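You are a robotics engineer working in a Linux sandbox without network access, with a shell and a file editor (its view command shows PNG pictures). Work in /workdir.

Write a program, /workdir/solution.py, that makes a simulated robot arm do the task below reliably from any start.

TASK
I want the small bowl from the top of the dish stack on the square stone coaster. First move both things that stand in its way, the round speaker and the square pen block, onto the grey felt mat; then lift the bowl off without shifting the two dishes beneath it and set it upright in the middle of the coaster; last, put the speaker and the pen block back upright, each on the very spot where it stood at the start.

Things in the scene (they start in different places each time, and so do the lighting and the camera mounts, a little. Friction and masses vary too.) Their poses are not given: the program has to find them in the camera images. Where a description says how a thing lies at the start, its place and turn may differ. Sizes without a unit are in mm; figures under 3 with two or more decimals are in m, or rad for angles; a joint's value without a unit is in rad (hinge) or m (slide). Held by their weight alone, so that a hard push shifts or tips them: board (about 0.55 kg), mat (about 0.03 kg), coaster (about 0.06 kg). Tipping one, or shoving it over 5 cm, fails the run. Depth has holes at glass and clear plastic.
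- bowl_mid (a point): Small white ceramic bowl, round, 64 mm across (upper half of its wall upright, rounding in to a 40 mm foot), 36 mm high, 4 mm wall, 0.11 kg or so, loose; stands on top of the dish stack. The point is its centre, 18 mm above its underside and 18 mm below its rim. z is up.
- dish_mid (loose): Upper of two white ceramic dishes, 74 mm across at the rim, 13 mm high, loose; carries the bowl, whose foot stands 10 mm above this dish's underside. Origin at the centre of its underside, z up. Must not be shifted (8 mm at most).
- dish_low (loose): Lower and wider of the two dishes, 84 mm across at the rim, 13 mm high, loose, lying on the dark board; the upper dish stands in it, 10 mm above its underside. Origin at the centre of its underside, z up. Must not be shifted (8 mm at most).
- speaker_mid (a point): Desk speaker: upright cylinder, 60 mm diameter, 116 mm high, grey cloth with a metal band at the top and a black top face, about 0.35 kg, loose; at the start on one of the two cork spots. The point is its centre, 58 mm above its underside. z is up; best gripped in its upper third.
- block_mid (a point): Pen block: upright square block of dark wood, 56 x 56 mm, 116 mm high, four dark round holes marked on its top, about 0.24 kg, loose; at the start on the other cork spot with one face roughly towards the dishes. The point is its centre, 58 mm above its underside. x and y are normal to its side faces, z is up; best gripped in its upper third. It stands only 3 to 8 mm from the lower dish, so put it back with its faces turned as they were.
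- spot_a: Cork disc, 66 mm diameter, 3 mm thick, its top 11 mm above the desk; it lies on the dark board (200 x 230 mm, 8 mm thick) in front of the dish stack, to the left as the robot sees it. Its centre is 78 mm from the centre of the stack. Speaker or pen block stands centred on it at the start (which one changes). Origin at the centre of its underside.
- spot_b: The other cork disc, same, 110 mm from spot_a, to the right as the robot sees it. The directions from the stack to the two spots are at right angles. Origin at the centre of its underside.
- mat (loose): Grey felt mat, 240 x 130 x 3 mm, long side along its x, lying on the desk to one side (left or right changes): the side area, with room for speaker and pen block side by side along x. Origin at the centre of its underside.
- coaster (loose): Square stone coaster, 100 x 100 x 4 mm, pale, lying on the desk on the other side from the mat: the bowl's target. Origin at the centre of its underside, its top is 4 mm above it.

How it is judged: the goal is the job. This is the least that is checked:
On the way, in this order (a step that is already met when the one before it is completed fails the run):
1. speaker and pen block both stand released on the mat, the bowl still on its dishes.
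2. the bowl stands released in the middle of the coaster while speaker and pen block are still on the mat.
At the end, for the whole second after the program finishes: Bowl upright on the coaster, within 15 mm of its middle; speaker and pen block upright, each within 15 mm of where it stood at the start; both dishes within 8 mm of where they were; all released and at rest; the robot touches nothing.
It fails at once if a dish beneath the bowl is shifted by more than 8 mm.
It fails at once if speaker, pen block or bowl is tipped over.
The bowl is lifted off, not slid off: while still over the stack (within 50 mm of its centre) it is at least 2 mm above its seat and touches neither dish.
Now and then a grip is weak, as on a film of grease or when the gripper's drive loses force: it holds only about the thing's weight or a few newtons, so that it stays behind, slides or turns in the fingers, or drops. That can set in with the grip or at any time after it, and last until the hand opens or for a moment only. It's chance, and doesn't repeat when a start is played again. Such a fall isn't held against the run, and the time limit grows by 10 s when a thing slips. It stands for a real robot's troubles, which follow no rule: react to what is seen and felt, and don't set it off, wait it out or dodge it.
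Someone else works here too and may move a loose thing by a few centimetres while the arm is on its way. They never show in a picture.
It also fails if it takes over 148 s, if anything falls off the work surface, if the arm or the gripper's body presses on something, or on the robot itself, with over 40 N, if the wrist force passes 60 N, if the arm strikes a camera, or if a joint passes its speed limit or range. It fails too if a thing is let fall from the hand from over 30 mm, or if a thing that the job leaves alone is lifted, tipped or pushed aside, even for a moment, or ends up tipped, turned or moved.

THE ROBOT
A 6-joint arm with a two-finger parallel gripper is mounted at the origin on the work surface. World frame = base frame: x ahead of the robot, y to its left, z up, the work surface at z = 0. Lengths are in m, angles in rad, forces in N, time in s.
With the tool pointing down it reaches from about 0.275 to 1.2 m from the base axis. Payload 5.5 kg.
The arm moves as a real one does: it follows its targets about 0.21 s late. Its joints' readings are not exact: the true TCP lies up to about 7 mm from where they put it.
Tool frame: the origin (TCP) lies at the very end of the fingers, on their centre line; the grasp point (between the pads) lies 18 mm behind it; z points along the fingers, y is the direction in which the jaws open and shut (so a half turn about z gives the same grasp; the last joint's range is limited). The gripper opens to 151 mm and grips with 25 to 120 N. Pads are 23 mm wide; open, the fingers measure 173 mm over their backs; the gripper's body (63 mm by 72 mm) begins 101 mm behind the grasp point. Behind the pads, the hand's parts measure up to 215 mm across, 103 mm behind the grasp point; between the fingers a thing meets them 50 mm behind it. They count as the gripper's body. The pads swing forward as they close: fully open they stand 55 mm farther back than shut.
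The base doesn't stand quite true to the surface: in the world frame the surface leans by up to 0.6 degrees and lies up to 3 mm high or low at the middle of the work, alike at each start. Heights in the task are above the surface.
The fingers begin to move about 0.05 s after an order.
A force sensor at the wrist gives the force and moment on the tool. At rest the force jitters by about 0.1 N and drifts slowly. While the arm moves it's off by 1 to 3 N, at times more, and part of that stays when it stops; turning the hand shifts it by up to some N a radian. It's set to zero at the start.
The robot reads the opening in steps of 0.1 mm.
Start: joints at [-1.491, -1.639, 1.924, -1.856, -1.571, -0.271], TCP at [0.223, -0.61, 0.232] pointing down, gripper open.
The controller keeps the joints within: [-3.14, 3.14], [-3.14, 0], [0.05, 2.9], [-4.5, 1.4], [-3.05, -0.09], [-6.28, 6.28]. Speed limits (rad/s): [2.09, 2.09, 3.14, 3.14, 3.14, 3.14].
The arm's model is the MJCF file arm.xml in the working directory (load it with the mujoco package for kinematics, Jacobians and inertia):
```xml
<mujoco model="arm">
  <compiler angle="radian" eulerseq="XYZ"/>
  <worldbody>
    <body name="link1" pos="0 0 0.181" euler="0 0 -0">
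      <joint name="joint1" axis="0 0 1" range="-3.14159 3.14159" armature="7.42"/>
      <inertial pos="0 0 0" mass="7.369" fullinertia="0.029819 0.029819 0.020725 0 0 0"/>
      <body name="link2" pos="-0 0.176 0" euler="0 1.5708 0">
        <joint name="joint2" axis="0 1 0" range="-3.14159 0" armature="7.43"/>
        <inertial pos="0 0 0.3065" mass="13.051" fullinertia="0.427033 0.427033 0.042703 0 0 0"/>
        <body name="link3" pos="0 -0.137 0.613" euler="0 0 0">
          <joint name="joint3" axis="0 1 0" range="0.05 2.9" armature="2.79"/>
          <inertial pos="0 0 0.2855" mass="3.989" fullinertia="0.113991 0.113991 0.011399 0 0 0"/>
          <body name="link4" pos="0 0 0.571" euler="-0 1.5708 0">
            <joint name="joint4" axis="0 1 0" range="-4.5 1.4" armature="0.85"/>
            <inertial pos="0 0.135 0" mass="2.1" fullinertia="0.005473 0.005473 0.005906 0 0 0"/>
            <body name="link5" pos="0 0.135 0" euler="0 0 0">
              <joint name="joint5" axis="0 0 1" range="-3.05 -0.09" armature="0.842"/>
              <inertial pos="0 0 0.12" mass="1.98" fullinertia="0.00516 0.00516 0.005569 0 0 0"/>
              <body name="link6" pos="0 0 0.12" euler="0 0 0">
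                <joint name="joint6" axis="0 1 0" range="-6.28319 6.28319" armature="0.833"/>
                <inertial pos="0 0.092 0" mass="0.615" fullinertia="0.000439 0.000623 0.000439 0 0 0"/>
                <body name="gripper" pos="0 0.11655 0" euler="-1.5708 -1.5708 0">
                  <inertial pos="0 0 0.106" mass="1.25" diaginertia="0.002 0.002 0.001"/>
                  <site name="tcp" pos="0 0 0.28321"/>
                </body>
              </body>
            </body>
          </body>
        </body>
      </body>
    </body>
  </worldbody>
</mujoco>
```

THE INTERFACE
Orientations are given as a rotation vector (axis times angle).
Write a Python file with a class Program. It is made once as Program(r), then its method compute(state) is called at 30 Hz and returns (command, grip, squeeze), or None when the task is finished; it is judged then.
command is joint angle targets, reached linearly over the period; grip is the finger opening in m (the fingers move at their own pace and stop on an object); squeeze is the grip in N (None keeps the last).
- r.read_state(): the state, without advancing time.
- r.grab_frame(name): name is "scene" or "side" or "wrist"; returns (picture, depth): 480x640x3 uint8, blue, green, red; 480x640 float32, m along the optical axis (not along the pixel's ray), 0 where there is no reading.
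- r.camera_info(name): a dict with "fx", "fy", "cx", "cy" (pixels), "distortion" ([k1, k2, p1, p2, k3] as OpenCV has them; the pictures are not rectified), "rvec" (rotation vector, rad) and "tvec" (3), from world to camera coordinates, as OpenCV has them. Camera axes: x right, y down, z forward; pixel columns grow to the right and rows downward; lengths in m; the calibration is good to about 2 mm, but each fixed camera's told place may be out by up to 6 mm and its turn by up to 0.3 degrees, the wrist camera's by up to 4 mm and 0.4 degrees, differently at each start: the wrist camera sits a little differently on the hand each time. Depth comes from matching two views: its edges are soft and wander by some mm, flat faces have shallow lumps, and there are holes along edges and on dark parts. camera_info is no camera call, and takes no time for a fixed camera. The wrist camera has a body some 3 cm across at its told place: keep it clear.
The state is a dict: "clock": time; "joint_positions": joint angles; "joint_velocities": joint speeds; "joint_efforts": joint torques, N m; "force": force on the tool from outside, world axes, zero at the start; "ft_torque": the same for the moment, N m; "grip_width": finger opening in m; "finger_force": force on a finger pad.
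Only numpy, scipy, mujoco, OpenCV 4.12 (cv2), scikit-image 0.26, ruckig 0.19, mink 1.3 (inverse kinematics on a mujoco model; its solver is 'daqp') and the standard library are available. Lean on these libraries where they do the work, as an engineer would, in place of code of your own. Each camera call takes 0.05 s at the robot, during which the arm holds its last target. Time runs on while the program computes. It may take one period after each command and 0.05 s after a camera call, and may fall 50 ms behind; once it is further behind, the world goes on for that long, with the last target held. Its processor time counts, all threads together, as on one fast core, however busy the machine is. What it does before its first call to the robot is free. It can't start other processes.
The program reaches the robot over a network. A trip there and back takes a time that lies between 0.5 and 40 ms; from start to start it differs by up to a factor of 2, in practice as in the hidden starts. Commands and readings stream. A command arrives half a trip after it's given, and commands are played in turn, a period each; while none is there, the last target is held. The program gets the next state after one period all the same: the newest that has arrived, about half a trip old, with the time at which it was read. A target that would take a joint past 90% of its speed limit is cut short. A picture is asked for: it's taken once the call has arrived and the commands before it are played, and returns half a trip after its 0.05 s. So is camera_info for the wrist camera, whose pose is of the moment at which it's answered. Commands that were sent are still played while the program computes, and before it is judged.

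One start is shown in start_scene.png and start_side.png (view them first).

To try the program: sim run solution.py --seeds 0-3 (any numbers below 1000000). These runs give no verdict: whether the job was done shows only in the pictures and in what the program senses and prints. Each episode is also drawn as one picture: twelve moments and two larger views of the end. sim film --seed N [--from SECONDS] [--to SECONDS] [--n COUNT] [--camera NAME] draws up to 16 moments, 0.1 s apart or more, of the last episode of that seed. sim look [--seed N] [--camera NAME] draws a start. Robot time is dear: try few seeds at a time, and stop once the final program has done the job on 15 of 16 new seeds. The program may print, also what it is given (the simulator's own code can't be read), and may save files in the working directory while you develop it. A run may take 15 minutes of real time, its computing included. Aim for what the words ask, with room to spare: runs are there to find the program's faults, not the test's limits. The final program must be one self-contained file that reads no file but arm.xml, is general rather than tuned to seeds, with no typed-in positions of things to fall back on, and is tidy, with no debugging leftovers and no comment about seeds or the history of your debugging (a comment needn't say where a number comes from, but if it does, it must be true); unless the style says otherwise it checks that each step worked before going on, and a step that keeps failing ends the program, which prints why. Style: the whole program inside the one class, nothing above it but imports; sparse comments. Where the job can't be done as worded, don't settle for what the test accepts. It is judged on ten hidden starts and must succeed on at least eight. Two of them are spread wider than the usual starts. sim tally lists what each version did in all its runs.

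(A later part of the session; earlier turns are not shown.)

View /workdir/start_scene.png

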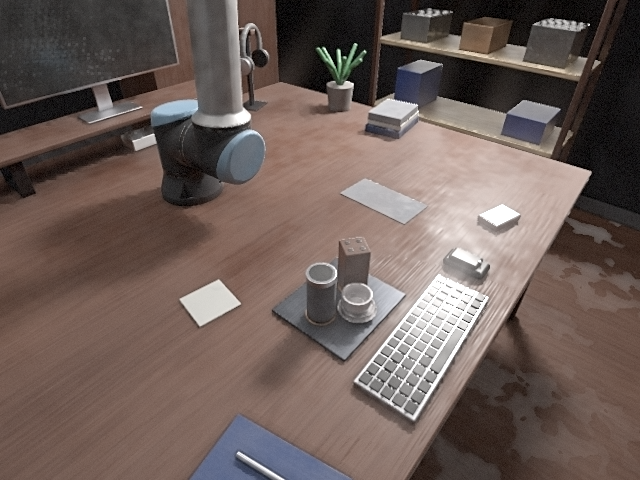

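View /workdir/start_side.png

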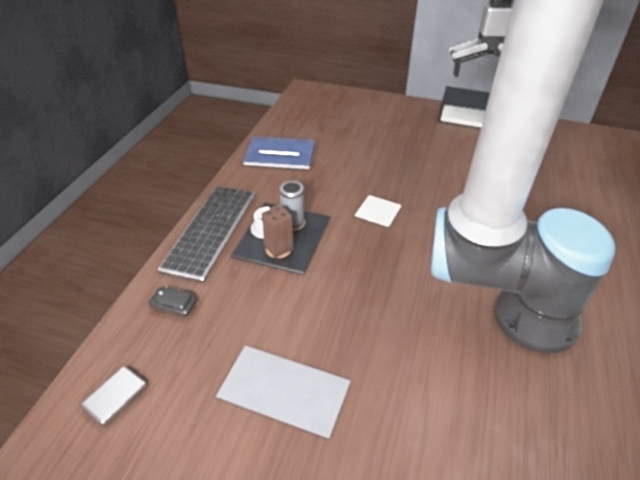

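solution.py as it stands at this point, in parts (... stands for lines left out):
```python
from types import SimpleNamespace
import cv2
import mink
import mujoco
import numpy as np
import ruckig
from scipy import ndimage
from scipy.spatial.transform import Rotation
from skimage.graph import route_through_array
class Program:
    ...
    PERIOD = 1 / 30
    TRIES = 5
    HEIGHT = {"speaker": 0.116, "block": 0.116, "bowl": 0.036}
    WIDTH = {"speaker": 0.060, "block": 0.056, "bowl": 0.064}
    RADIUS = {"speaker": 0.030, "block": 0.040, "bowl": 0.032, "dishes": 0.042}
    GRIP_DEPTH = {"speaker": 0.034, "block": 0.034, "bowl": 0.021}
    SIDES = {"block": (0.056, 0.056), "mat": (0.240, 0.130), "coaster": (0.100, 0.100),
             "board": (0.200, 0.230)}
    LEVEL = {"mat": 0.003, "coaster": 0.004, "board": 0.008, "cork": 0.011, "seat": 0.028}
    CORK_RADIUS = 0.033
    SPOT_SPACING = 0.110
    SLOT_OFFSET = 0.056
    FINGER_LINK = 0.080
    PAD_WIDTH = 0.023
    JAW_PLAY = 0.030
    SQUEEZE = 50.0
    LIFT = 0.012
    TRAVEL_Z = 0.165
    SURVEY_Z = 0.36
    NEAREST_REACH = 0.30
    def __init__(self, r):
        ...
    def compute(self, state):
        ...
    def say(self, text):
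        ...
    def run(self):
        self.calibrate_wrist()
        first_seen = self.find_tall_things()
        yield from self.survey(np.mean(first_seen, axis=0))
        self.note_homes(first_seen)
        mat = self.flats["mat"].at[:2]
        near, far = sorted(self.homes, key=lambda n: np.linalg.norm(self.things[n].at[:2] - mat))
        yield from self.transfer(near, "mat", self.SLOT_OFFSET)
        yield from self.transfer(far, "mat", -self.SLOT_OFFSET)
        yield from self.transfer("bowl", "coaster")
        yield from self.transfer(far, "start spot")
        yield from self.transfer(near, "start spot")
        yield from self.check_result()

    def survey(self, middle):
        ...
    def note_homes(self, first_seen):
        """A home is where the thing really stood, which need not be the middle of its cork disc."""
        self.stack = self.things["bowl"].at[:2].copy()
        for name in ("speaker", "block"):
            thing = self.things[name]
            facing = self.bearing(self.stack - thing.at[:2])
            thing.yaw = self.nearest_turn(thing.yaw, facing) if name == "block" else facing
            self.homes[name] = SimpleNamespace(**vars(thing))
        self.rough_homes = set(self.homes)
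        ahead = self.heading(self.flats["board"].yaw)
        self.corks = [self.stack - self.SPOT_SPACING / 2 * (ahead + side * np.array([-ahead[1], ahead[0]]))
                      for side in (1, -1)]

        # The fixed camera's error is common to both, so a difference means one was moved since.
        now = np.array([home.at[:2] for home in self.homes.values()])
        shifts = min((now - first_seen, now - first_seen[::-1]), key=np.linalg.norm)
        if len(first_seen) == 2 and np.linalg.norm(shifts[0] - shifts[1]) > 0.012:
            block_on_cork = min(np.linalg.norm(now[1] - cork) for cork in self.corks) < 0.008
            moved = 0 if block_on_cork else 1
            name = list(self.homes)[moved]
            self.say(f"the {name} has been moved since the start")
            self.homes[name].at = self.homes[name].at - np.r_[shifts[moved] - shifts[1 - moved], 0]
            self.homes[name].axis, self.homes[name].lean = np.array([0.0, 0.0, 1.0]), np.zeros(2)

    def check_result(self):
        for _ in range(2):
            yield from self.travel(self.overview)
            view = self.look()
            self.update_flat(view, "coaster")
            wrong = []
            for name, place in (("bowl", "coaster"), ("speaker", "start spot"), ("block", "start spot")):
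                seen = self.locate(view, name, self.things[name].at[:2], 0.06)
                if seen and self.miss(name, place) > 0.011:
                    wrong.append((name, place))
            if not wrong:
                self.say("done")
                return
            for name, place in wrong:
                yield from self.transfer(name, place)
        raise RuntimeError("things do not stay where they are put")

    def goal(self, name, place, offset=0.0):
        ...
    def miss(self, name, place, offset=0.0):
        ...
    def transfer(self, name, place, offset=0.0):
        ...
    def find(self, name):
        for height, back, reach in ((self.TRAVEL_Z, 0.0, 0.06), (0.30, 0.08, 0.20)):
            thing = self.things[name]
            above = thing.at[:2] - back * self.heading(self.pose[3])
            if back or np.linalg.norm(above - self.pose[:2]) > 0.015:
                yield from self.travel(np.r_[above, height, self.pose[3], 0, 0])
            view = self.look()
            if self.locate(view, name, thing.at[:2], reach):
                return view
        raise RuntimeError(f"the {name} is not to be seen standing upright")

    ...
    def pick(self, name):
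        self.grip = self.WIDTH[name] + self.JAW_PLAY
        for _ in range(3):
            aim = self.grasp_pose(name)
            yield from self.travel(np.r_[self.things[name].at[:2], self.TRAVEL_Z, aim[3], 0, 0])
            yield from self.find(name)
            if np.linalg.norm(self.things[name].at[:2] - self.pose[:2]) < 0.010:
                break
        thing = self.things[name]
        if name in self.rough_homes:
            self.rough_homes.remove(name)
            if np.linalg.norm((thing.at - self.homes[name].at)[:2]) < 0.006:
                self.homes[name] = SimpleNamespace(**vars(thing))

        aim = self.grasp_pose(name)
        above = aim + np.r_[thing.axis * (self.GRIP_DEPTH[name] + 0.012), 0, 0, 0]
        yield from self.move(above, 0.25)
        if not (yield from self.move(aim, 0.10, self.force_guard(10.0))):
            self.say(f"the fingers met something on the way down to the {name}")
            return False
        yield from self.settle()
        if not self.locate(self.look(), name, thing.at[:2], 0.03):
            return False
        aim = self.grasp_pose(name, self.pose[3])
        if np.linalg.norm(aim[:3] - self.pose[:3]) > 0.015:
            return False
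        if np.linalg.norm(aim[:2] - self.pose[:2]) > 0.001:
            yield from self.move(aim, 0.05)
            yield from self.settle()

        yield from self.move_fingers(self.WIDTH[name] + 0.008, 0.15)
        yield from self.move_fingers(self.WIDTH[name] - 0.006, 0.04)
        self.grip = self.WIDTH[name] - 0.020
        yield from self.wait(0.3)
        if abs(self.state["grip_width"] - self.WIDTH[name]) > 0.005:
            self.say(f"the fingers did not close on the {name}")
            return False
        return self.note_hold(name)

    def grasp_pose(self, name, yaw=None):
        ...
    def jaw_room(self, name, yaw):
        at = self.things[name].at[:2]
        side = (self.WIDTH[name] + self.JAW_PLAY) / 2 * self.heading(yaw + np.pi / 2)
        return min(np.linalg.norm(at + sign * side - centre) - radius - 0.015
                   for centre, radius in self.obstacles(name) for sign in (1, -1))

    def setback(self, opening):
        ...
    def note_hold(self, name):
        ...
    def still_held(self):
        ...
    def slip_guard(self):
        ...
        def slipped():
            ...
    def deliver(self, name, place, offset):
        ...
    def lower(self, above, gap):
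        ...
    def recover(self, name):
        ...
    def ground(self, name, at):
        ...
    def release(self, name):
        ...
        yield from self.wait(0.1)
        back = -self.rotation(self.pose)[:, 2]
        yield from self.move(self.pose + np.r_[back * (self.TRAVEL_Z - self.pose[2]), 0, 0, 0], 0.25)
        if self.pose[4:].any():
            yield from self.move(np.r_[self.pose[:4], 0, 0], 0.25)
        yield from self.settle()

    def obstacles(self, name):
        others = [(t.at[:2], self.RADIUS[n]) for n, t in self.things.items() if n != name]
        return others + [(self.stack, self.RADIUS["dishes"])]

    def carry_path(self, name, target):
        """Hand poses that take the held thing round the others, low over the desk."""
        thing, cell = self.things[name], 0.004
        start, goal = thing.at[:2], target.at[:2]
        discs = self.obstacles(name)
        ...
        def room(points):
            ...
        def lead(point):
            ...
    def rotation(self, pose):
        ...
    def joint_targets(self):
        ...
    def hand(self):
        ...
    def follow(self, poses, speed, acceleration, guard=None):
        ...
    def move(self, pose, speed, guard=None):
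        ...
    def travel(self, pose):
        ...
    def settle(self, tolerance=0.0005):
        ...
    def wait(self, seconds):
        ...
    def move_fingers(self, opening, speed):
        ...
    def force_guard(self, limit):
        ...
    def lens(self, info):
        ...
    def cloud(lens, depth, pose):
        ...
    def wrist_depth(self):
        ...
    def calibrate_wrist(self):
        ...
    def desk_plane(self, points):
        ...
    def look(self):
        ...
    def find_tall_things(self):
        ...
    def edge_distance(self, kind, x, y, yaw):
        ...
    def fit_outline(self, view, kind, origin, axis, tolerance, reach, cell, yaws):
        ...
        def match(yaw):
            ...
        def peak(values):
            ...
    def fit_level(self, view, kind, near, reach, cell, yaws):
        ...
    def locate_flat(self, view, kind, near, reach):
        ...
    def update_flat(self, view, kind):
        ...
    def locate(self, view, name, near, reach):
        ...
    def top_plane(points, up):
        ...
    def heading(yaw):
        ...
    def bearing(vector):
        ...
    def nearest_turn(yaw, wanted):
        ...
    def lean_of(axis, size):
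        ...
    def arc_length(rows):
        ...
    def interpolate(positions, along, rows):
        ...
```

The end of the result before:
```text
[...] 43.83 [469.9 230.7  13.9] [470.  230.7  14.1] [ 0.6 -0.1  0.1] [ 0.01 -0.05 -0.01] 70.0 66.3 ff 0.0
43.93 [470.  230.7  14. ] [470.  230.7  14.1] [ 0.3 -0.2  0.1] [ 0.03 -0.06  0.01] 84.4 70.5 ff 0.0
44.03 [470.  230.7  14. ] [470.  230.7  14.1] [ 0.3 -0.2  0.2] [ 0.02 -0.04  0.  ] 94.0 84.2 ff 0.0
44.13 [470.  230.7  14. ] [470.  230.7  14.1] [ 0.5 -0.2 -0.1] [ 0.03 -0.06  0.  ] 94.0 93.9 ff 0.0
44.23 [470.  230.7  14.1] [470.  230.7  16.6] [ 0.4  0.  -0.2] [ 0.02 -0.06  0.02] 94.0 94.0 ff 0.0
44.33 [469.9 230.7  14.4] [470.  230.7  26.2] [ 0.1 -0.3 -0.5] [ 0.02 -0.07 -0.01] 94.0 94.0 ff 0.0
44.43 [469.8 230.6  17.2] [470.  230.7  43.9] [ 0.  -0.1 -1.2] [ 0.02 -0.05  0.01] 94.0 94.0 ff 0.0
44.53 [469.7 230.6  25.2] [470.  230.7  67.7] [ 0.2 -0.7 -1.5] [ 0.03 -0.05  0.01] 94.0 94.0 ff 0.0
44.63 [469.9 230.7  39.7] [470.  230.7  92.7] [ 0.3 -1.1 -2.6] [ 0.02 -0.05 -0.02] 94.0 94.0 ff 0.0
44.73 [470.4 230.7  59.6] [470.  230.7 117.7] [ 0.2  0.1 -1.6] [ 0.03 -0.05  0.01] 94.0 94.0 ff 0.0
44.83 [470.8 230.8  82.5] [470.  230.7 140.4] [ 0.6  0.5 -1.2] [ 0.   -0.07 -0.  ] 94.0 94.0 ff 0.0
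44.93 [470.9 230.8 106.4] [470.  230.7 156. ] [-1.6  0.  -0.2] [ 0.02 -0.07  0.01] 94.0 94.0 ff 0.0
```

```bash
cd /workdir; cat > dev/ed.py <<'E'
s=open('/workdir/solution.py').read()
def between(a,b,new):
    global s
    i=s.index(a); j=s.index(b,i); s=s[:i]+new+s[j:]
def rep(a,b):
    global s
    assert s.count(a)==1,(s.count(a),a)
    s=s.replace(a,b)
def save(): open('/workdir/solution.py','w').write(s)
E
cd dev; python - <<'E'
from ed import *
between("        thing = self.things[name]\n        if name in self.rough_homes","        above = aim + ",'''        thing, aim = self.things[name], self.grasp_pose(name)
        if name != "block" or name in self.rough_homes:
            thing.yaw = aim[3]
        if name in self.rough_homes:
            self.rough_homes.remove(name)
            self.homes[name].yaw = thing.yaw
            if np.linalg.norm((thing.at - self.homes[name].at)[:2]) < 0.006:
                self.homes[name] = SimpleNamespace(**vars(thing))

''')
save()
E
python mk.py; cd ..; sim run dev/logged.py --seeds 6,8,11,18
```

```text
seed 6: ran (82.29 s, 0.15 s of it while the program computed)
  peaks (forces smoothed over 0.04 s; joint_speed as a share of its limit): {'wrist_N': 9.34, 'joint_speed': 0.56}
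  printed:
    [ 18.5 s] the speaker stands on the mat, 1.3 mm from the aim
    [ 33.3 s] the block stands on the mat, 4.0 mm from the aim
    [ 47.2 s] the bowl stands on the coaster, 0.8 mm from the aim
    [ 62.0 s] the block stands on the start spot, 1.2 mm from the aim
    [ 79.2 s] the speaker stands on the start spot, 0.3 mm from the aim
    [ 80.9 s] done
    log 7309167105 mount [ 2.   1.3 -3. ]
seed 8: ran (74.91 s, 0.19 s of it while the program computed)
  peaks (forces smoothed over 0.04 s; joint_speed as a share of its limit): {'wrist_N': 10.3, 'joint_speed': 0.61}; upsets: ['mat was moved 16 mm at 9.9 s']
  printed:
    [ 16.6 s] the block stands on the mat, 1.2 mm from the aim
    [ 30.4 s] the speaker stands on the mat, 2.5 mm from the aim
    [ 44.8 s] the bowl stands on the coaster, 0.6 mm from the aim
    [ 59.2 s] the speaker stands on the start spot, 0.5 mm from the aim
    [ 71.9 s] the block stands on the start spot, 0.1 mm from the aim
    [ 73.5 s] done
    log 7356933500 mount [ 0.8 -0.9 -0.7]
seed 11: ran (80.09 s, 0.2 s of it while the program computed)
  peaks (forces smoothed over 0.04 s; joint_speed as a share of its limit): {'wrist_N': 11.36, 'joint_speed': 0.61}
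  printed:
    [ 15.1 s] the block stands on the mat, 0.7 mm from the aim
    [ 32.1 s] the speaker stands on the mat, 0.9 mm from the aim
    [ 47.1 s] the bowl stands on the coaster, 0.9 mm from the aim
    [ 64.4 s] the speaker stands on the start spot, 1.8 mm from the aim
    [ 77.1 s] the block stands on the start spot, 0.4 mm from the aim
    [ 78.7 s] done
    log 7378401048 mount [-1.8  1.6  1.5]
seed 18: ran (79.88 s, 0.25 s of it while the program computed)
  peaks (forces smoothed over 0.04 s; joint_speed as a share of its limit): {'wrist_N': 10.98, 'joint_speed': 0.55}; upsets: ['mat was moved 35 mm at 10.3 s']
  printed:
    [ 17.5 s] the block stands on the mat, 1.7 mm from the aim
    [ 33.2 s] the speaker stands on the mat, 0.9 mm from the aim
    [ 46.6 s] the bowl stands on the coaster, 0.8 mm from the aim
    [ 63.6 s] the speaker stands on the start spot, 0.6 mm from the aim
    [ 76.8 s] the block stands on the start spot, 0.1 mm from the aim
    [ 78.4 s] done
    log 7373410741 mount [-0.3  0.8 -2.2]
seed 6 drawn, picture: /workdir/pics/film_14_6.png
seed 8 drawn, picture: /workdir/pics/film_14_8.png
seed 11 drawn, picture: /workdir/pics/film_14_11.png
seed 18 drawn, picture: /workdir/pics/film_14_18.png
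4 run
```

View /workdir/pics/film_14_18.png

```bash
cd /workdir; for t in 7309167105 7373410741 7378401048; do grep -v "held? True" data/r_$t.txt | grep -E " f3 first|speaker|mat "; echo; done
```

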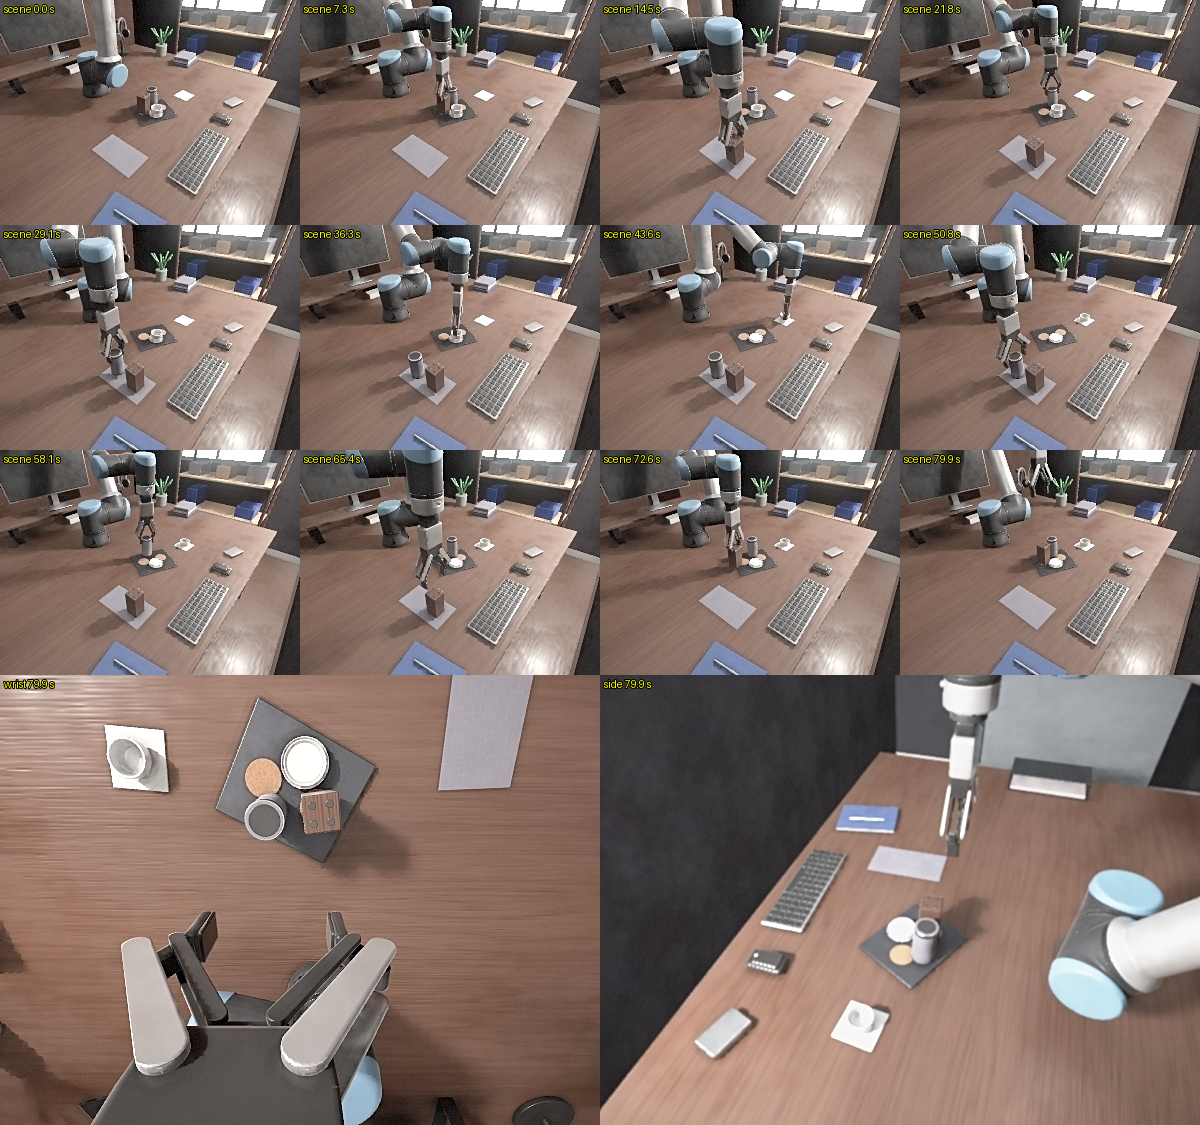

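```text
  2.79 f3 speaker [592.9 -50.8 127.8] yaw 0.0 lean [-2.5 -5.4] ag 0.91 cov 0.93 h 126.3 inhand [ 37.3 -55.  232.1] w 150.8 ff 0.0
  2.79 f3 mat [599.  256.    3.9] yaw -8.3 ag 0.92 cov 0.78
  2.79 f3 mat [598.5 256.3   3.9] yaw -8.1 ag 0.91 cov 0.80
  2.79 f3 first [[647.3, -168.2], [604.2, -42.5]] corks [[635.0, -176.4], [628.8, -66.6]]
  4.64 f4 speaker [594.3 -50.2 128.2] yaw -35.7 lean [-2.1 -5.1] ag 0.99 cov 0.92 h 126.6 inhand [ 0.9 -1.5 37.2] w 90.0 ff 0.0
  6.38 f5 speaker [594.6 -50.5 128.1] yaw -35.7 lean [-2.1 -5.2] ag 0.99 cov 0.96 h 126.7 inhand [  0.4   0.1 -39.3] w 90.0 ff 0.0
  7.28 f6 speaker [595.  -50.3 127.9] yaw -35.7 lean [-2.  -4.9] ag 1.00 cov 0.49 h 126.6 inhand [  0.3  -0.3 -39.3] w 58.5 ff 51.7
 10.03 f9 speaker [597.9 -51.4 139.3] yaw -35.7 lean [0. 0.] ag 1.00 cov 0.48 h 137.8 inhand [  0.3  -0.3 -39.2] w 58.5 ff 53.6
 10.03 f9 mat [602.5 258.1   4.3] yaw -10.0 ag 0.97 cov 0.50
 15.07 f26 speaker [657.5 247.9 140.4] yaw -10.0 lean [0. 0.] ag 0.99 cov 0.50 h 137.0 inhand [  0.3   0.1 -39.2] w 58.5 ff 53.7
 15.07 f26 mat [603.1 260.    6. ] yaw -8.4 ag 0.97 cov 0.35
 18.52 f27 speaker [658.  251.2 122.7] yaw -10.0 lean [0. 0.] ag 0.99 cov 0.92 h 119.3 inhand [-0.5  1.  42. ] w 90.0 ff 0.0
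 18.52 f27 mat [602.8 260.8   6. ] yaw -8.5 ag 0.96 cov 0.61
 18.52 f27 ## the speaker stands on the mat, 1.3 mm from the aim
 24.15 f33 mat NOT SEEN
 29.89 f58 mat [601.4 260.1   6.4] yaw -8.0 ag 0.98 cov 0.44
 33.32 f59 mat [603.5 260.    6.5] yaw -8.2 ag 0.95 cov 0.50
 64.25 f114 speaker [658.  250.9 122.8] yaw -10.0 lean [0. 0.] ag 0.98 cov 0.90 h 119.3 inhand [-0.1 -0.2 42.3] w 90.0 ff 0.0
 65.97 f115 speaker [658.4 251.1 122.6] yaw -10.0 lean [0. 0.] ag 0.99 cov 0.94 h 119.3 inhand [  0.4  -0.2 -39.3] w 90.0 ff 0.0
 66.88 f116 speaker [658.7 251.3 122.5] yaw -10.0 lean [0. 0.] ag 1.00 cov 0.49 h 119.3 inhand [  0.4  -0.2 -39.2] w 58.5 ff 51.7
 69.04 f119 speaker [658.  251.  133.6] yaw -10.0 lean [0. 0.] ag 1.00 cov 0.48 h 130.2 inhand [  0.4  -0.2 -39.1] w 58.5 ff 53.7
 74.17 f137 speaker [594.4 -50.2 142.5] yaw -35.7 lean [0. 0.] ag 0.99 cov 0.50 h 141.0 inhand [  0.5  -0.2 -39.2] w 58.5 ff 53.7
 79.23 f138 speaker [594.3 -49.9 128. ] yaw -35.7 lean [-2.2 -5.2] ag 0.98 cov 0.93 h 126.6 inhand [ 3.3 -1.1 36.6] w 90.0 ff 0.0
 79.23 f138 ## the speaker stands on the start spot, 0.3 mm from the aim
 80.93 f139 speaker [592.7 -51.  127.8] yaw -35.7 lean [-2.6 -5.4] ag 0.92 cov 0.92 h 126.5 inhand [ 36.7 -54.4 231.8] w 90.0 ff 0.0

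  2.99 f3 speaker [423.4 113.8 126.4] yaw 0.0 lean [ 0.6 -3.4] ag 0.94 cov 0.91 h 126.0 inhand [ 52.5 -31.9 233.5] w 150.8 ff 0.0
  2.99 f3 mat [ 552.5 -271.5    5.5] yaw 1.6 ag 0.91 cov 0.59
  2.99 f3 mat [ 552.9 -271.6    5.5] yaw 2.1 ag 0.91 cov 0.57
  2.99 f3 first [[445.2, 41.5], [436.8, 123.3]] corks [[436.1, 28.9], [486.2, 126.8]]
  8.17 f9 mat [ 552.6 -267.2    5.6] yaw 2.4 ag 0.98 cov 0.44
 12.70 f29 mat [ 586.2 -253.8    3.4] yaw 2.4 ag 0.96 cov 0.40
 14.15 f35 mat [ 587.1 -253.1    3.5] yaw 1.9 ag 0.97 cov 0.32
 17.53 f36 mat [ 585.8 -252.6    3.3] yaw 1.8 ag 0.95 cov 0.59
 19.69 f37 speaker [424.1 115.2 127.1] yaw -35.1 lean [ 0.7 -3.5] ag 0.98 cov 0.95 h 126.1 inhand [-0.6 -1.6 37.9] w 90.0 ff 0.0
 21.39 f38 speaker [423.9 115.3 127.1] yaw -35.1 lean [ 0.8 -3.4] ag 0.99 cov 0.95 h 126.0 inhand [ -0.2   0.  -39.5] w 90.0 ff 0.0
 22.29 f39 speaker [424.4 115.2 127.1] yaw -35.1 lean [ 0.9 -3.3] ag 0.99 cov 0.51 h 126.1 inhand [ -0.1  -0.1 -39.5] w 58.5 ff 51.4
 23.86 f42 speaker [426.  115.9 138.5] yaw -35.1 lean [0. 0.] ag 0.99 cov 0.49 h 137.4 inhand [ -0.3  -0.1 -39.5] w 58.5 ff 53.6
 23.86 f42 mat NOT SEEN
 29.82 f63 speaker [ 529.8 -253.9  140. ] yaw 1.8 lean [0. 0.] ag 0.99 cov 0.47 h 139.9 inhand [ -0.3  -0.1 -39.5] w 58.5 ff 53.7
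 29.82 f63 mat [ 586.3 -254.5    3.4] yaw 2.4 ag 0.96 cov 0.45
 33.24 f64 speaker [ 530.1 -257.3  119.6] yaw 1.8 lean [0. 0.] ag 0.98 cov 0.92 h 119.6 inhand [-1. -0. 45.] w 90.0 ff 0.0
 33.24 f64 mat [ 586.1 -254.2    3.2] yaw 2.3 ag 0.97 cov 0.50
 33.24 f64 ## the speaker stands on the mat, 0.9 mm from the aim
 49.18 f88 speaker [ 530.1 -256.8  119.7] yaw 1.8 lean [0. 0.] ag 0.98 cov 0.93 h 119.6 inhand [ 0.  -0.1 45.3] w 90.0 ff 0.0
 50.92 f89 speaker [ 530.4 -256.5  119.8] yaw 1.8 lean [0. 0.] ag 0.99 cov 0.93 h 119.6 inhand [  0.3  -0.3 -39.5] w 90.0 ff 0.0
 51.82 f90 speaker [ 530.7 -256.8  119.8] yaw 1.8 lean [0. 0.] ag 1.00 cov 0.50 h 119.7 inhand [  0.4  -0.  -39.5] w 58.5 ff 51.2
 53.98 f93 speaker [ 530.1 -256.6  130.9] yaw 1.8 lean [0. 0.] ag 0.99 cov 0.50 h 130.7 inhand [  0.3   0.1 -39.5] w 58.5 ff 53.7
 59.90 f114 speaker [423.9 114.8 139.2] yaw -35.1 lean [0. 0.] ag 0.99 cov 0.49 h 138.1 inhand [  0.4   0.  -39.5] w 58.5 ff 53.7
 63.62 f115 speaker [424.  114.6 127. ] yaw -35.1 lean [ 0.9 -3.3] ag 0.98 cov 0.93 h 126.1 inhand [ 1.8 -0.8 37.8] w 90.0 ff 0.0
 63.62 f115 ## the speaker stands on the start spot, 0.6 mm from the aim
 78.42 f143 speaker [422.8 113.4 126.4] yaw -35.1 lean [ 0.8 -3.7] ag 0.94 cov 0.89 h 126.1 inhand [ 51.5 -31.1 233.3] w 85.9 ff 0.0

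  2.79 f3 speaker [512.7  -2.6 126.9] yaw 0.0 lean [0. 0.] ag 0.91 cov 0.93 h 127.7 inhand [105.9 -30.6 233. ] w 150.8 ff 0.0
  2.79 f3 mat [ 392.7 -356.4    5.3] yaw 8.9 ag 0.91 cov 0.81
  2.79 f3 mat [ 392.8 -355.9    5.3] yaw 8.8 ag 0.90 cov 0.80
  2.79 f3 first [[514.6, 7.4], [439.1, -72.7]] corks [[438.4, -85.6], [513.3, -5.1]]
  7.95 f9 mat [ 393.  -352.9    5.4] yaw 8.6 ag 0.97 cov 0.86
 11.86 f26 mat [ 392.2 -352.9    2.2] yaw 8.5 ag 0.95 cov 0.33
 15.05 f27 mat [ 391.1 -353.7    2.1] yaw 8.0 ag 0.95 cov 0.60
 17.34 f28 speaker [ 5.135e+02 -1.000e-01  1.279e+02] yaw -87.5 lean [0. 0.] ag 0.98 cov 0.90 h 127.6 inhand [-2.9 -1.  37.1] w 90.0 ff 0.0
 19.04 f29 speaker [5.139e+02 1.000e-01 1.281e+02] yaw -87.5 lean [0. 0.] ag 0.99 cov 0.93 h 127.7 inhand [ -0.1  -0.4 -39.6] w 90.0 ff 0.0
 19.94 f30 speaker [513.9   0.  128. ] yaw -87.5 lean [0. 0.] ag 1.00 cov 0.47 h 127.7 inhand [ -0.2   0.  -39.4] w 58.6 ff 51.2
 22.11 f33 speaker [5.133e+02 1.000e-01 1.390e+02] yaw -87.5 lean [0. 0.] ag 0.99 cov 0.47 h 138.6 inhand [  0.   -0.1 -39.3] w 58.5 ff 53.7
 22.11 f33 mat NOT SEEN
 28.68 f57 speaker [ 335.5 -360.8  139.4] yaw 8.0 lean [0. 0.] ag 1.00 cov 0.48 h 140.6 inhand [ -0.1  -0.1 -39.3] w 58.5 ff 53.7
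 28.68 f57 mat [ 392.2 -353.8    1.6] yaw 8.5 ag 0.99 cov 0.45
 32.08 f58 speaker [ 336.7 -362.   118.3] yaw 8.0 lean [0. 0.] ag 0.98 cov 0.94 h 119.6 inhand [-0.3 -0.7 46.3] w 90.0 ff 0.0
 32.08 f58 mat [ 391.2 -353.9    1.4] yaw 8.3 ag 0.96 cov 0.50
 32.08 f58 ## the speaker stands on the mat, 0.9 mm from the aim
 49.74 f89 speaker [ 336.9 -362.3  118.3] yaw 8.0 lean [0. 0.] ag 0.98 cov 0.92 h 119.7 inhand [-0.   0.7 46.7] w 90.0 ff 0.0
 51.48 f90 speaker [ 337.2 -361.3  118.5] yaw 8.0 lean [0. 0.] ag 0.99 cov 0.93 h 119.7 inhand [  0.4  -0.9 -39.6] w 90.0 ff 0.0
 52.67 f91 speaker [ 337.3 -361.2  118.4] yaw 8.0 lean [0. 0.] ag 0.99 cov 0.47 h 119.7 inhand [  0.   -0.3 -39.4] w 58.6 ff 51.3
 54.83 f94 speaker [ 337.1 -360.9  129.7] yaw 8.0 lean [0. 0.] ag 0.99 cov 0.48 h 130.8 inhand [  0.1  -0.1 -39.4] w 58.5 ff 53.7
 61.48 f118 speaker [ 5.128e+02 -2.000e-01  1.378e+02] yaw -87.5 lean [0. 0.] ag 0.99 cov 0.48 h 137.4 inhand [  0.2  -0.1 -39.4] w 58.5 ff 53.7
 64.43 f119 speaker [5.117e+02 2.000e-01 1.280e+02] yaw -87.5 lean [0. 0.] ag 0.98 cov 0.94 h 127.7 inhand [-0.3  2.1 36.6] w 90.0 ff 0.0
 64.43 f119 ## the speaker stands on the start spot, 1.8 mm from the aim
 78.67 f144 speaker [510.6  -2.4 126.8] yaw -87.5 lean [0. 0.] ag 0.92 cov 0.94 h 127.7 inhand [103.6 -30.4 232.8] w 85.9 ff 0.0
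```

```bash
cd /workdir/dev; python - <<'E'
from ed import *
between("        mat = self.flats[\"mat\"].at[:2]\n","        yield from self.transfer(\"bowl\"",'''        first, second = self.clearing_order()
        yield from self.transfer(first, "mat", self.SLOT_OFFSET)
        yield from self.transfer(second, "mat", -self.SLOT_OFFSET)
''')
rep('transfer(far, "start','transfer(second, "start')
rep('transfer(near, "start','transfer(first, "start')
rep("    def check_result(self):",'''    def clearing_order(self):
        """The thing nearer the mat goes first, unless the speaker crowds the block's corners."""
        at = {name: self.things[name].at[:2] for name in self.homes}
        if np.linalg.norm(at["speaker"] - at["block"]) < 0.095:
            return "speaker", "block"
        return sorted(at, key=lambda name: np.linalg.norm(at[name] - self.flats["mat"].at[:2]))

    def check_result(self):''')
rep('''        return min(np.linalg.norm(at + sign * side - centre) - radius - 0.015
                   for centre, radius in self.obstacles(name) for sign in (1, -1))''','''        return min(np.linalg.norm(at + sign * side - centre) - radius - 0.015
                   for centre, radius in self.obstacles(name, self.HEIGHT[name]) for sign in (1, -1))''')
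rep('''    def obstacles(self, name):
        others = [(t.at[:2], self.RADIUS[n]) for n, t in self.things.items() if n != name]
        return others + [(self.stack, self.RADIUS["dishes"])]
''','''    def obstacles(self, name, height=0.0):
        """Discs round the other things that are at least this high; the dishes come last."""
        discs = [(t.at[:2], self.RADIUS[n], self.HEIGHT[n]) for n, t in self.things.items() if n != name]
        discs.append((self.stack, self.RADIUS["dishes"], self.HEIGHT["bowl"]))
        return [(centre, radius) for centre, radius, top in discs if top >= height]
''')
save()
E
cat > mkslip.py <<'E'
exec(open('/workdir/dev/mk.py').read())
s+='''
Logged = Program
class Program(Logged):
    fault = None; done = None
    def deliver(s, name, place, offset):
        if s.done is None: s.done = set(); s.g = np.random.default_rng()
        if (name, place) not in s.done and len(s.done) < 5 and s.state['clock'] < 95 and (s.g.random() < .9):
            s.done.add((name, place))
            dt = 0 if s.g.random() < .12 else s.g.uniform(1.0, 3.8)
            s.fault = dict(t=s.state['clock'] + dt, w=s.state['grip_width'], rate=s.g.choice([.0008, .003, .03]), name=name, last=s.g.choice([99, 99, .25]), on=False)
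            print('   fault plan', name, place, round(s.fault['t'], 1), s.fault['rate'], s.fault['last'])
        yield from super().deliver(name, place, offset)
    def compute(s, st):
        f = s.fault
        if f and f['on'] and st['grip_width'] > f['w'] - .001: st = dict(st, grip_width=f['w'], finger_force=52.)
        o = super().compute(st)
        if o and f:
            e = st['clock'] - f['t']
            if s.hold is None and o[1] > f['w'] + .002 or (f['rate'] > .01 and e > f['last']): s.fault = None
            elif e > 0:
                f['on'] = True
                o = (o[0], f['w'] + min(.0005 + e * f['rate'], {'speaker': .0017}.get(f['name'], .0013)), o[2])
        return o
'''
open('/workdir/dev/slip.py','w').write(s)
E
python mkslip.py; cd ..; sim run dev/slip.py --seeds 7,9,10,13
```

```text
seed 7: ran (88.57 s, 0.21 s of it while the program computed)
  peaks (forces smoothed over 0.04 s; joint_speed as a share of its limit): {'wrist_N': 11.0, 'joint_speed': 0.45}
  printed:
    [ 16.6 s] the block stands on the mat, 0.6 mm from the aim
       fault plan speaker mat 21.5 0.003 0.25
    [ 22.2 s] the speaker slipped
    [ 23.8 s] the speaker is not in place on the mat
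    [ 36.8 s] the speaker stands on the mat, 0.5 mm from the aim
       fault plan bowl coaster 44.7 0.03 99.0
    [ 49.9 s] the bowl stands on the coaster, 0.7 mm from the aim
    [ 64.9 s] the speaker stands on the start spot, 1.3 mm from the aim
       fault plan block start spot 72.5 0.03 99.0
    [ 72.7 s] the block slipped
    [ 74.8 s] the block is not in place on the start spot
    [ 85.4 s] the block stands on the start spot, 0.5 mm from the aim
    [ 87.1 s] done
    log 7633249960 mount [ 1.6 -1.  -0.6]
seed 9: ran (111.63 s, 0.24 s of it while the program computed)
  peaks (forces smoothed over 0.04 s; joint_speed as a share of its limit): {'wrist_N': 9.14, 'joint_speed': 0.51}; upsets: ['mat was moved 22 mm at 19.4 s']
  printed:
       fault plan speaker mat 8.9 0.0008 0.25
    [ 10.2 s] the speaker slipped
    [ 12.3 s] the speaker is not in place on the mat
    [ 25.3 s] the speaker is not in place on the mat
    [ 35.2 s] the speaker stands on the mat, 0.7 mm from the aim
       fault plan block mat 43.2 0.0008 0.25
    [ 44.2 s] the block slipped
    [ 46.4 s] the block is not in place on the mat
    [ 56.9 s] the block stands on the mat, 1.0 mm from the aim
    [ 72.1 s] the bowl stands on the coaster, 1.1 mm from the aim
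       fault plan block start spot 80.2 0.03 99.0
    [ 80.5 s] the block slipped
    [ 82.7 s] the block is not in place on the start spot
    [ 94.2 s] the block stands on the start spot, 1.2 mm from the aim
    [108.4 s] the speaker stands on the start spot, 0.6 mm from the aim
    [110.2 s] done
    log 7731909059 mount [ 2.2  2.  -0.9]
seed 10: ran (97.78 s, 0.22 s of it while the program computed)
  peaks (forces smoothed over 0.04 s; joint_speed as a share of its limit): {'wrist_N': 9.6, 'joint_speed': 0.47}
  printed:
       fault plan block mat 7.6 0.0008 99.0
    [ 16.1 s] the block stands on the mat, 0.5 mm from the aim
       fault plan speaker mat 22.6 0.03 99.0
    [ 22.8 s] the speaker slipped
    [ 24.9 s] the speaker is not in place on the mat
    [ 38.2 s] the speaker stands on the mat, 1.1 mm from the aim
       fault plan bowl coaster 45.7 0.003 0.25
    [ 52.8 s] the bowl stands on the coaster, 0.5 mm from the aim
       fault plan speaker start spot 61.7 0.03 0.25
    [ 62.0 s] the speaker slipped
    [ 64.3 s] the speaker is not in place on the start spot
    [ 74.7 s] the speaker stands on the start spot, 1.1 mm from the aim
       fault plan block start spot 81.1 0.0008 0.25
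    [ 82.3 s] the block slipped
    [ 84.5 s] the block is not in place on the start spot
    [ 94.5 s] the block stands on the start spot, 0.7 mm from the aim
    [ 96.3 s] done
    log 7650969633 mount [-0.6 -2.4  1.3]
seed 13: ran (107.12 s, 0.24 s of it while the program computed)
  peaks (forces smoothed over 0.04 s; joint_speed as a share of its limit): {'wrist_N': 10.59, 'joint_speed': 0.56}; upsets: ['mat was moved 32 mm at 9.5 s']
  printed:
       fault plan speaker mat 9.5 0.03 99.0
    [  9.7 s] the speaker slipped
    [ 11.8 s] the speaker is not in place on the mat
    [ 24.6 s] the speaker stands on the mat, 2.1 mm from the aim
       fault plan block mat 30.7 0.0008 99.0
    [ 31.8 s] the block slipped
    [ 34.5 s] the block is not in place on the mat
    [ 48.4 s] the block stands on the mat, 1.0 mm from the aim
       fault plan bowl coaster 56.1 0.003 0.25
    [ 62.9 s] the bowl stands on the coaster, 0.7 mm from the aim
       fault plan block start spot 68.3 0.003 0.25
    [ 69.0 s] the block slipped
    [ 70.7 s] the block is not in place on the start spot
    [ 83.6 s] the block stands on the start spot, 1.3 mm from the aim
       fault plan speaker start spot 91.0 0.003 99.0
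    [ 91.5 s] the speaker slipped
    [ 93.6 s] the speaker is not in place on the start spot
    [104.0 s] the speaker stands on the start spot, 1.0 mm from the aim
    [105.7 s] done
    log 7672467968 mount [ 2.6  2.4 -2.9]
seed 7 drawn, picture: /workdir/pics/film_18_7.png
seed 9 drawn, picture: /workdir/pics/film_18_9.png
seed 10 drawn, picture: /workdir/pics/film_18_10.png
seed 13 drawn, picture: /workdir/pics/film_18_13.png
4 run
```

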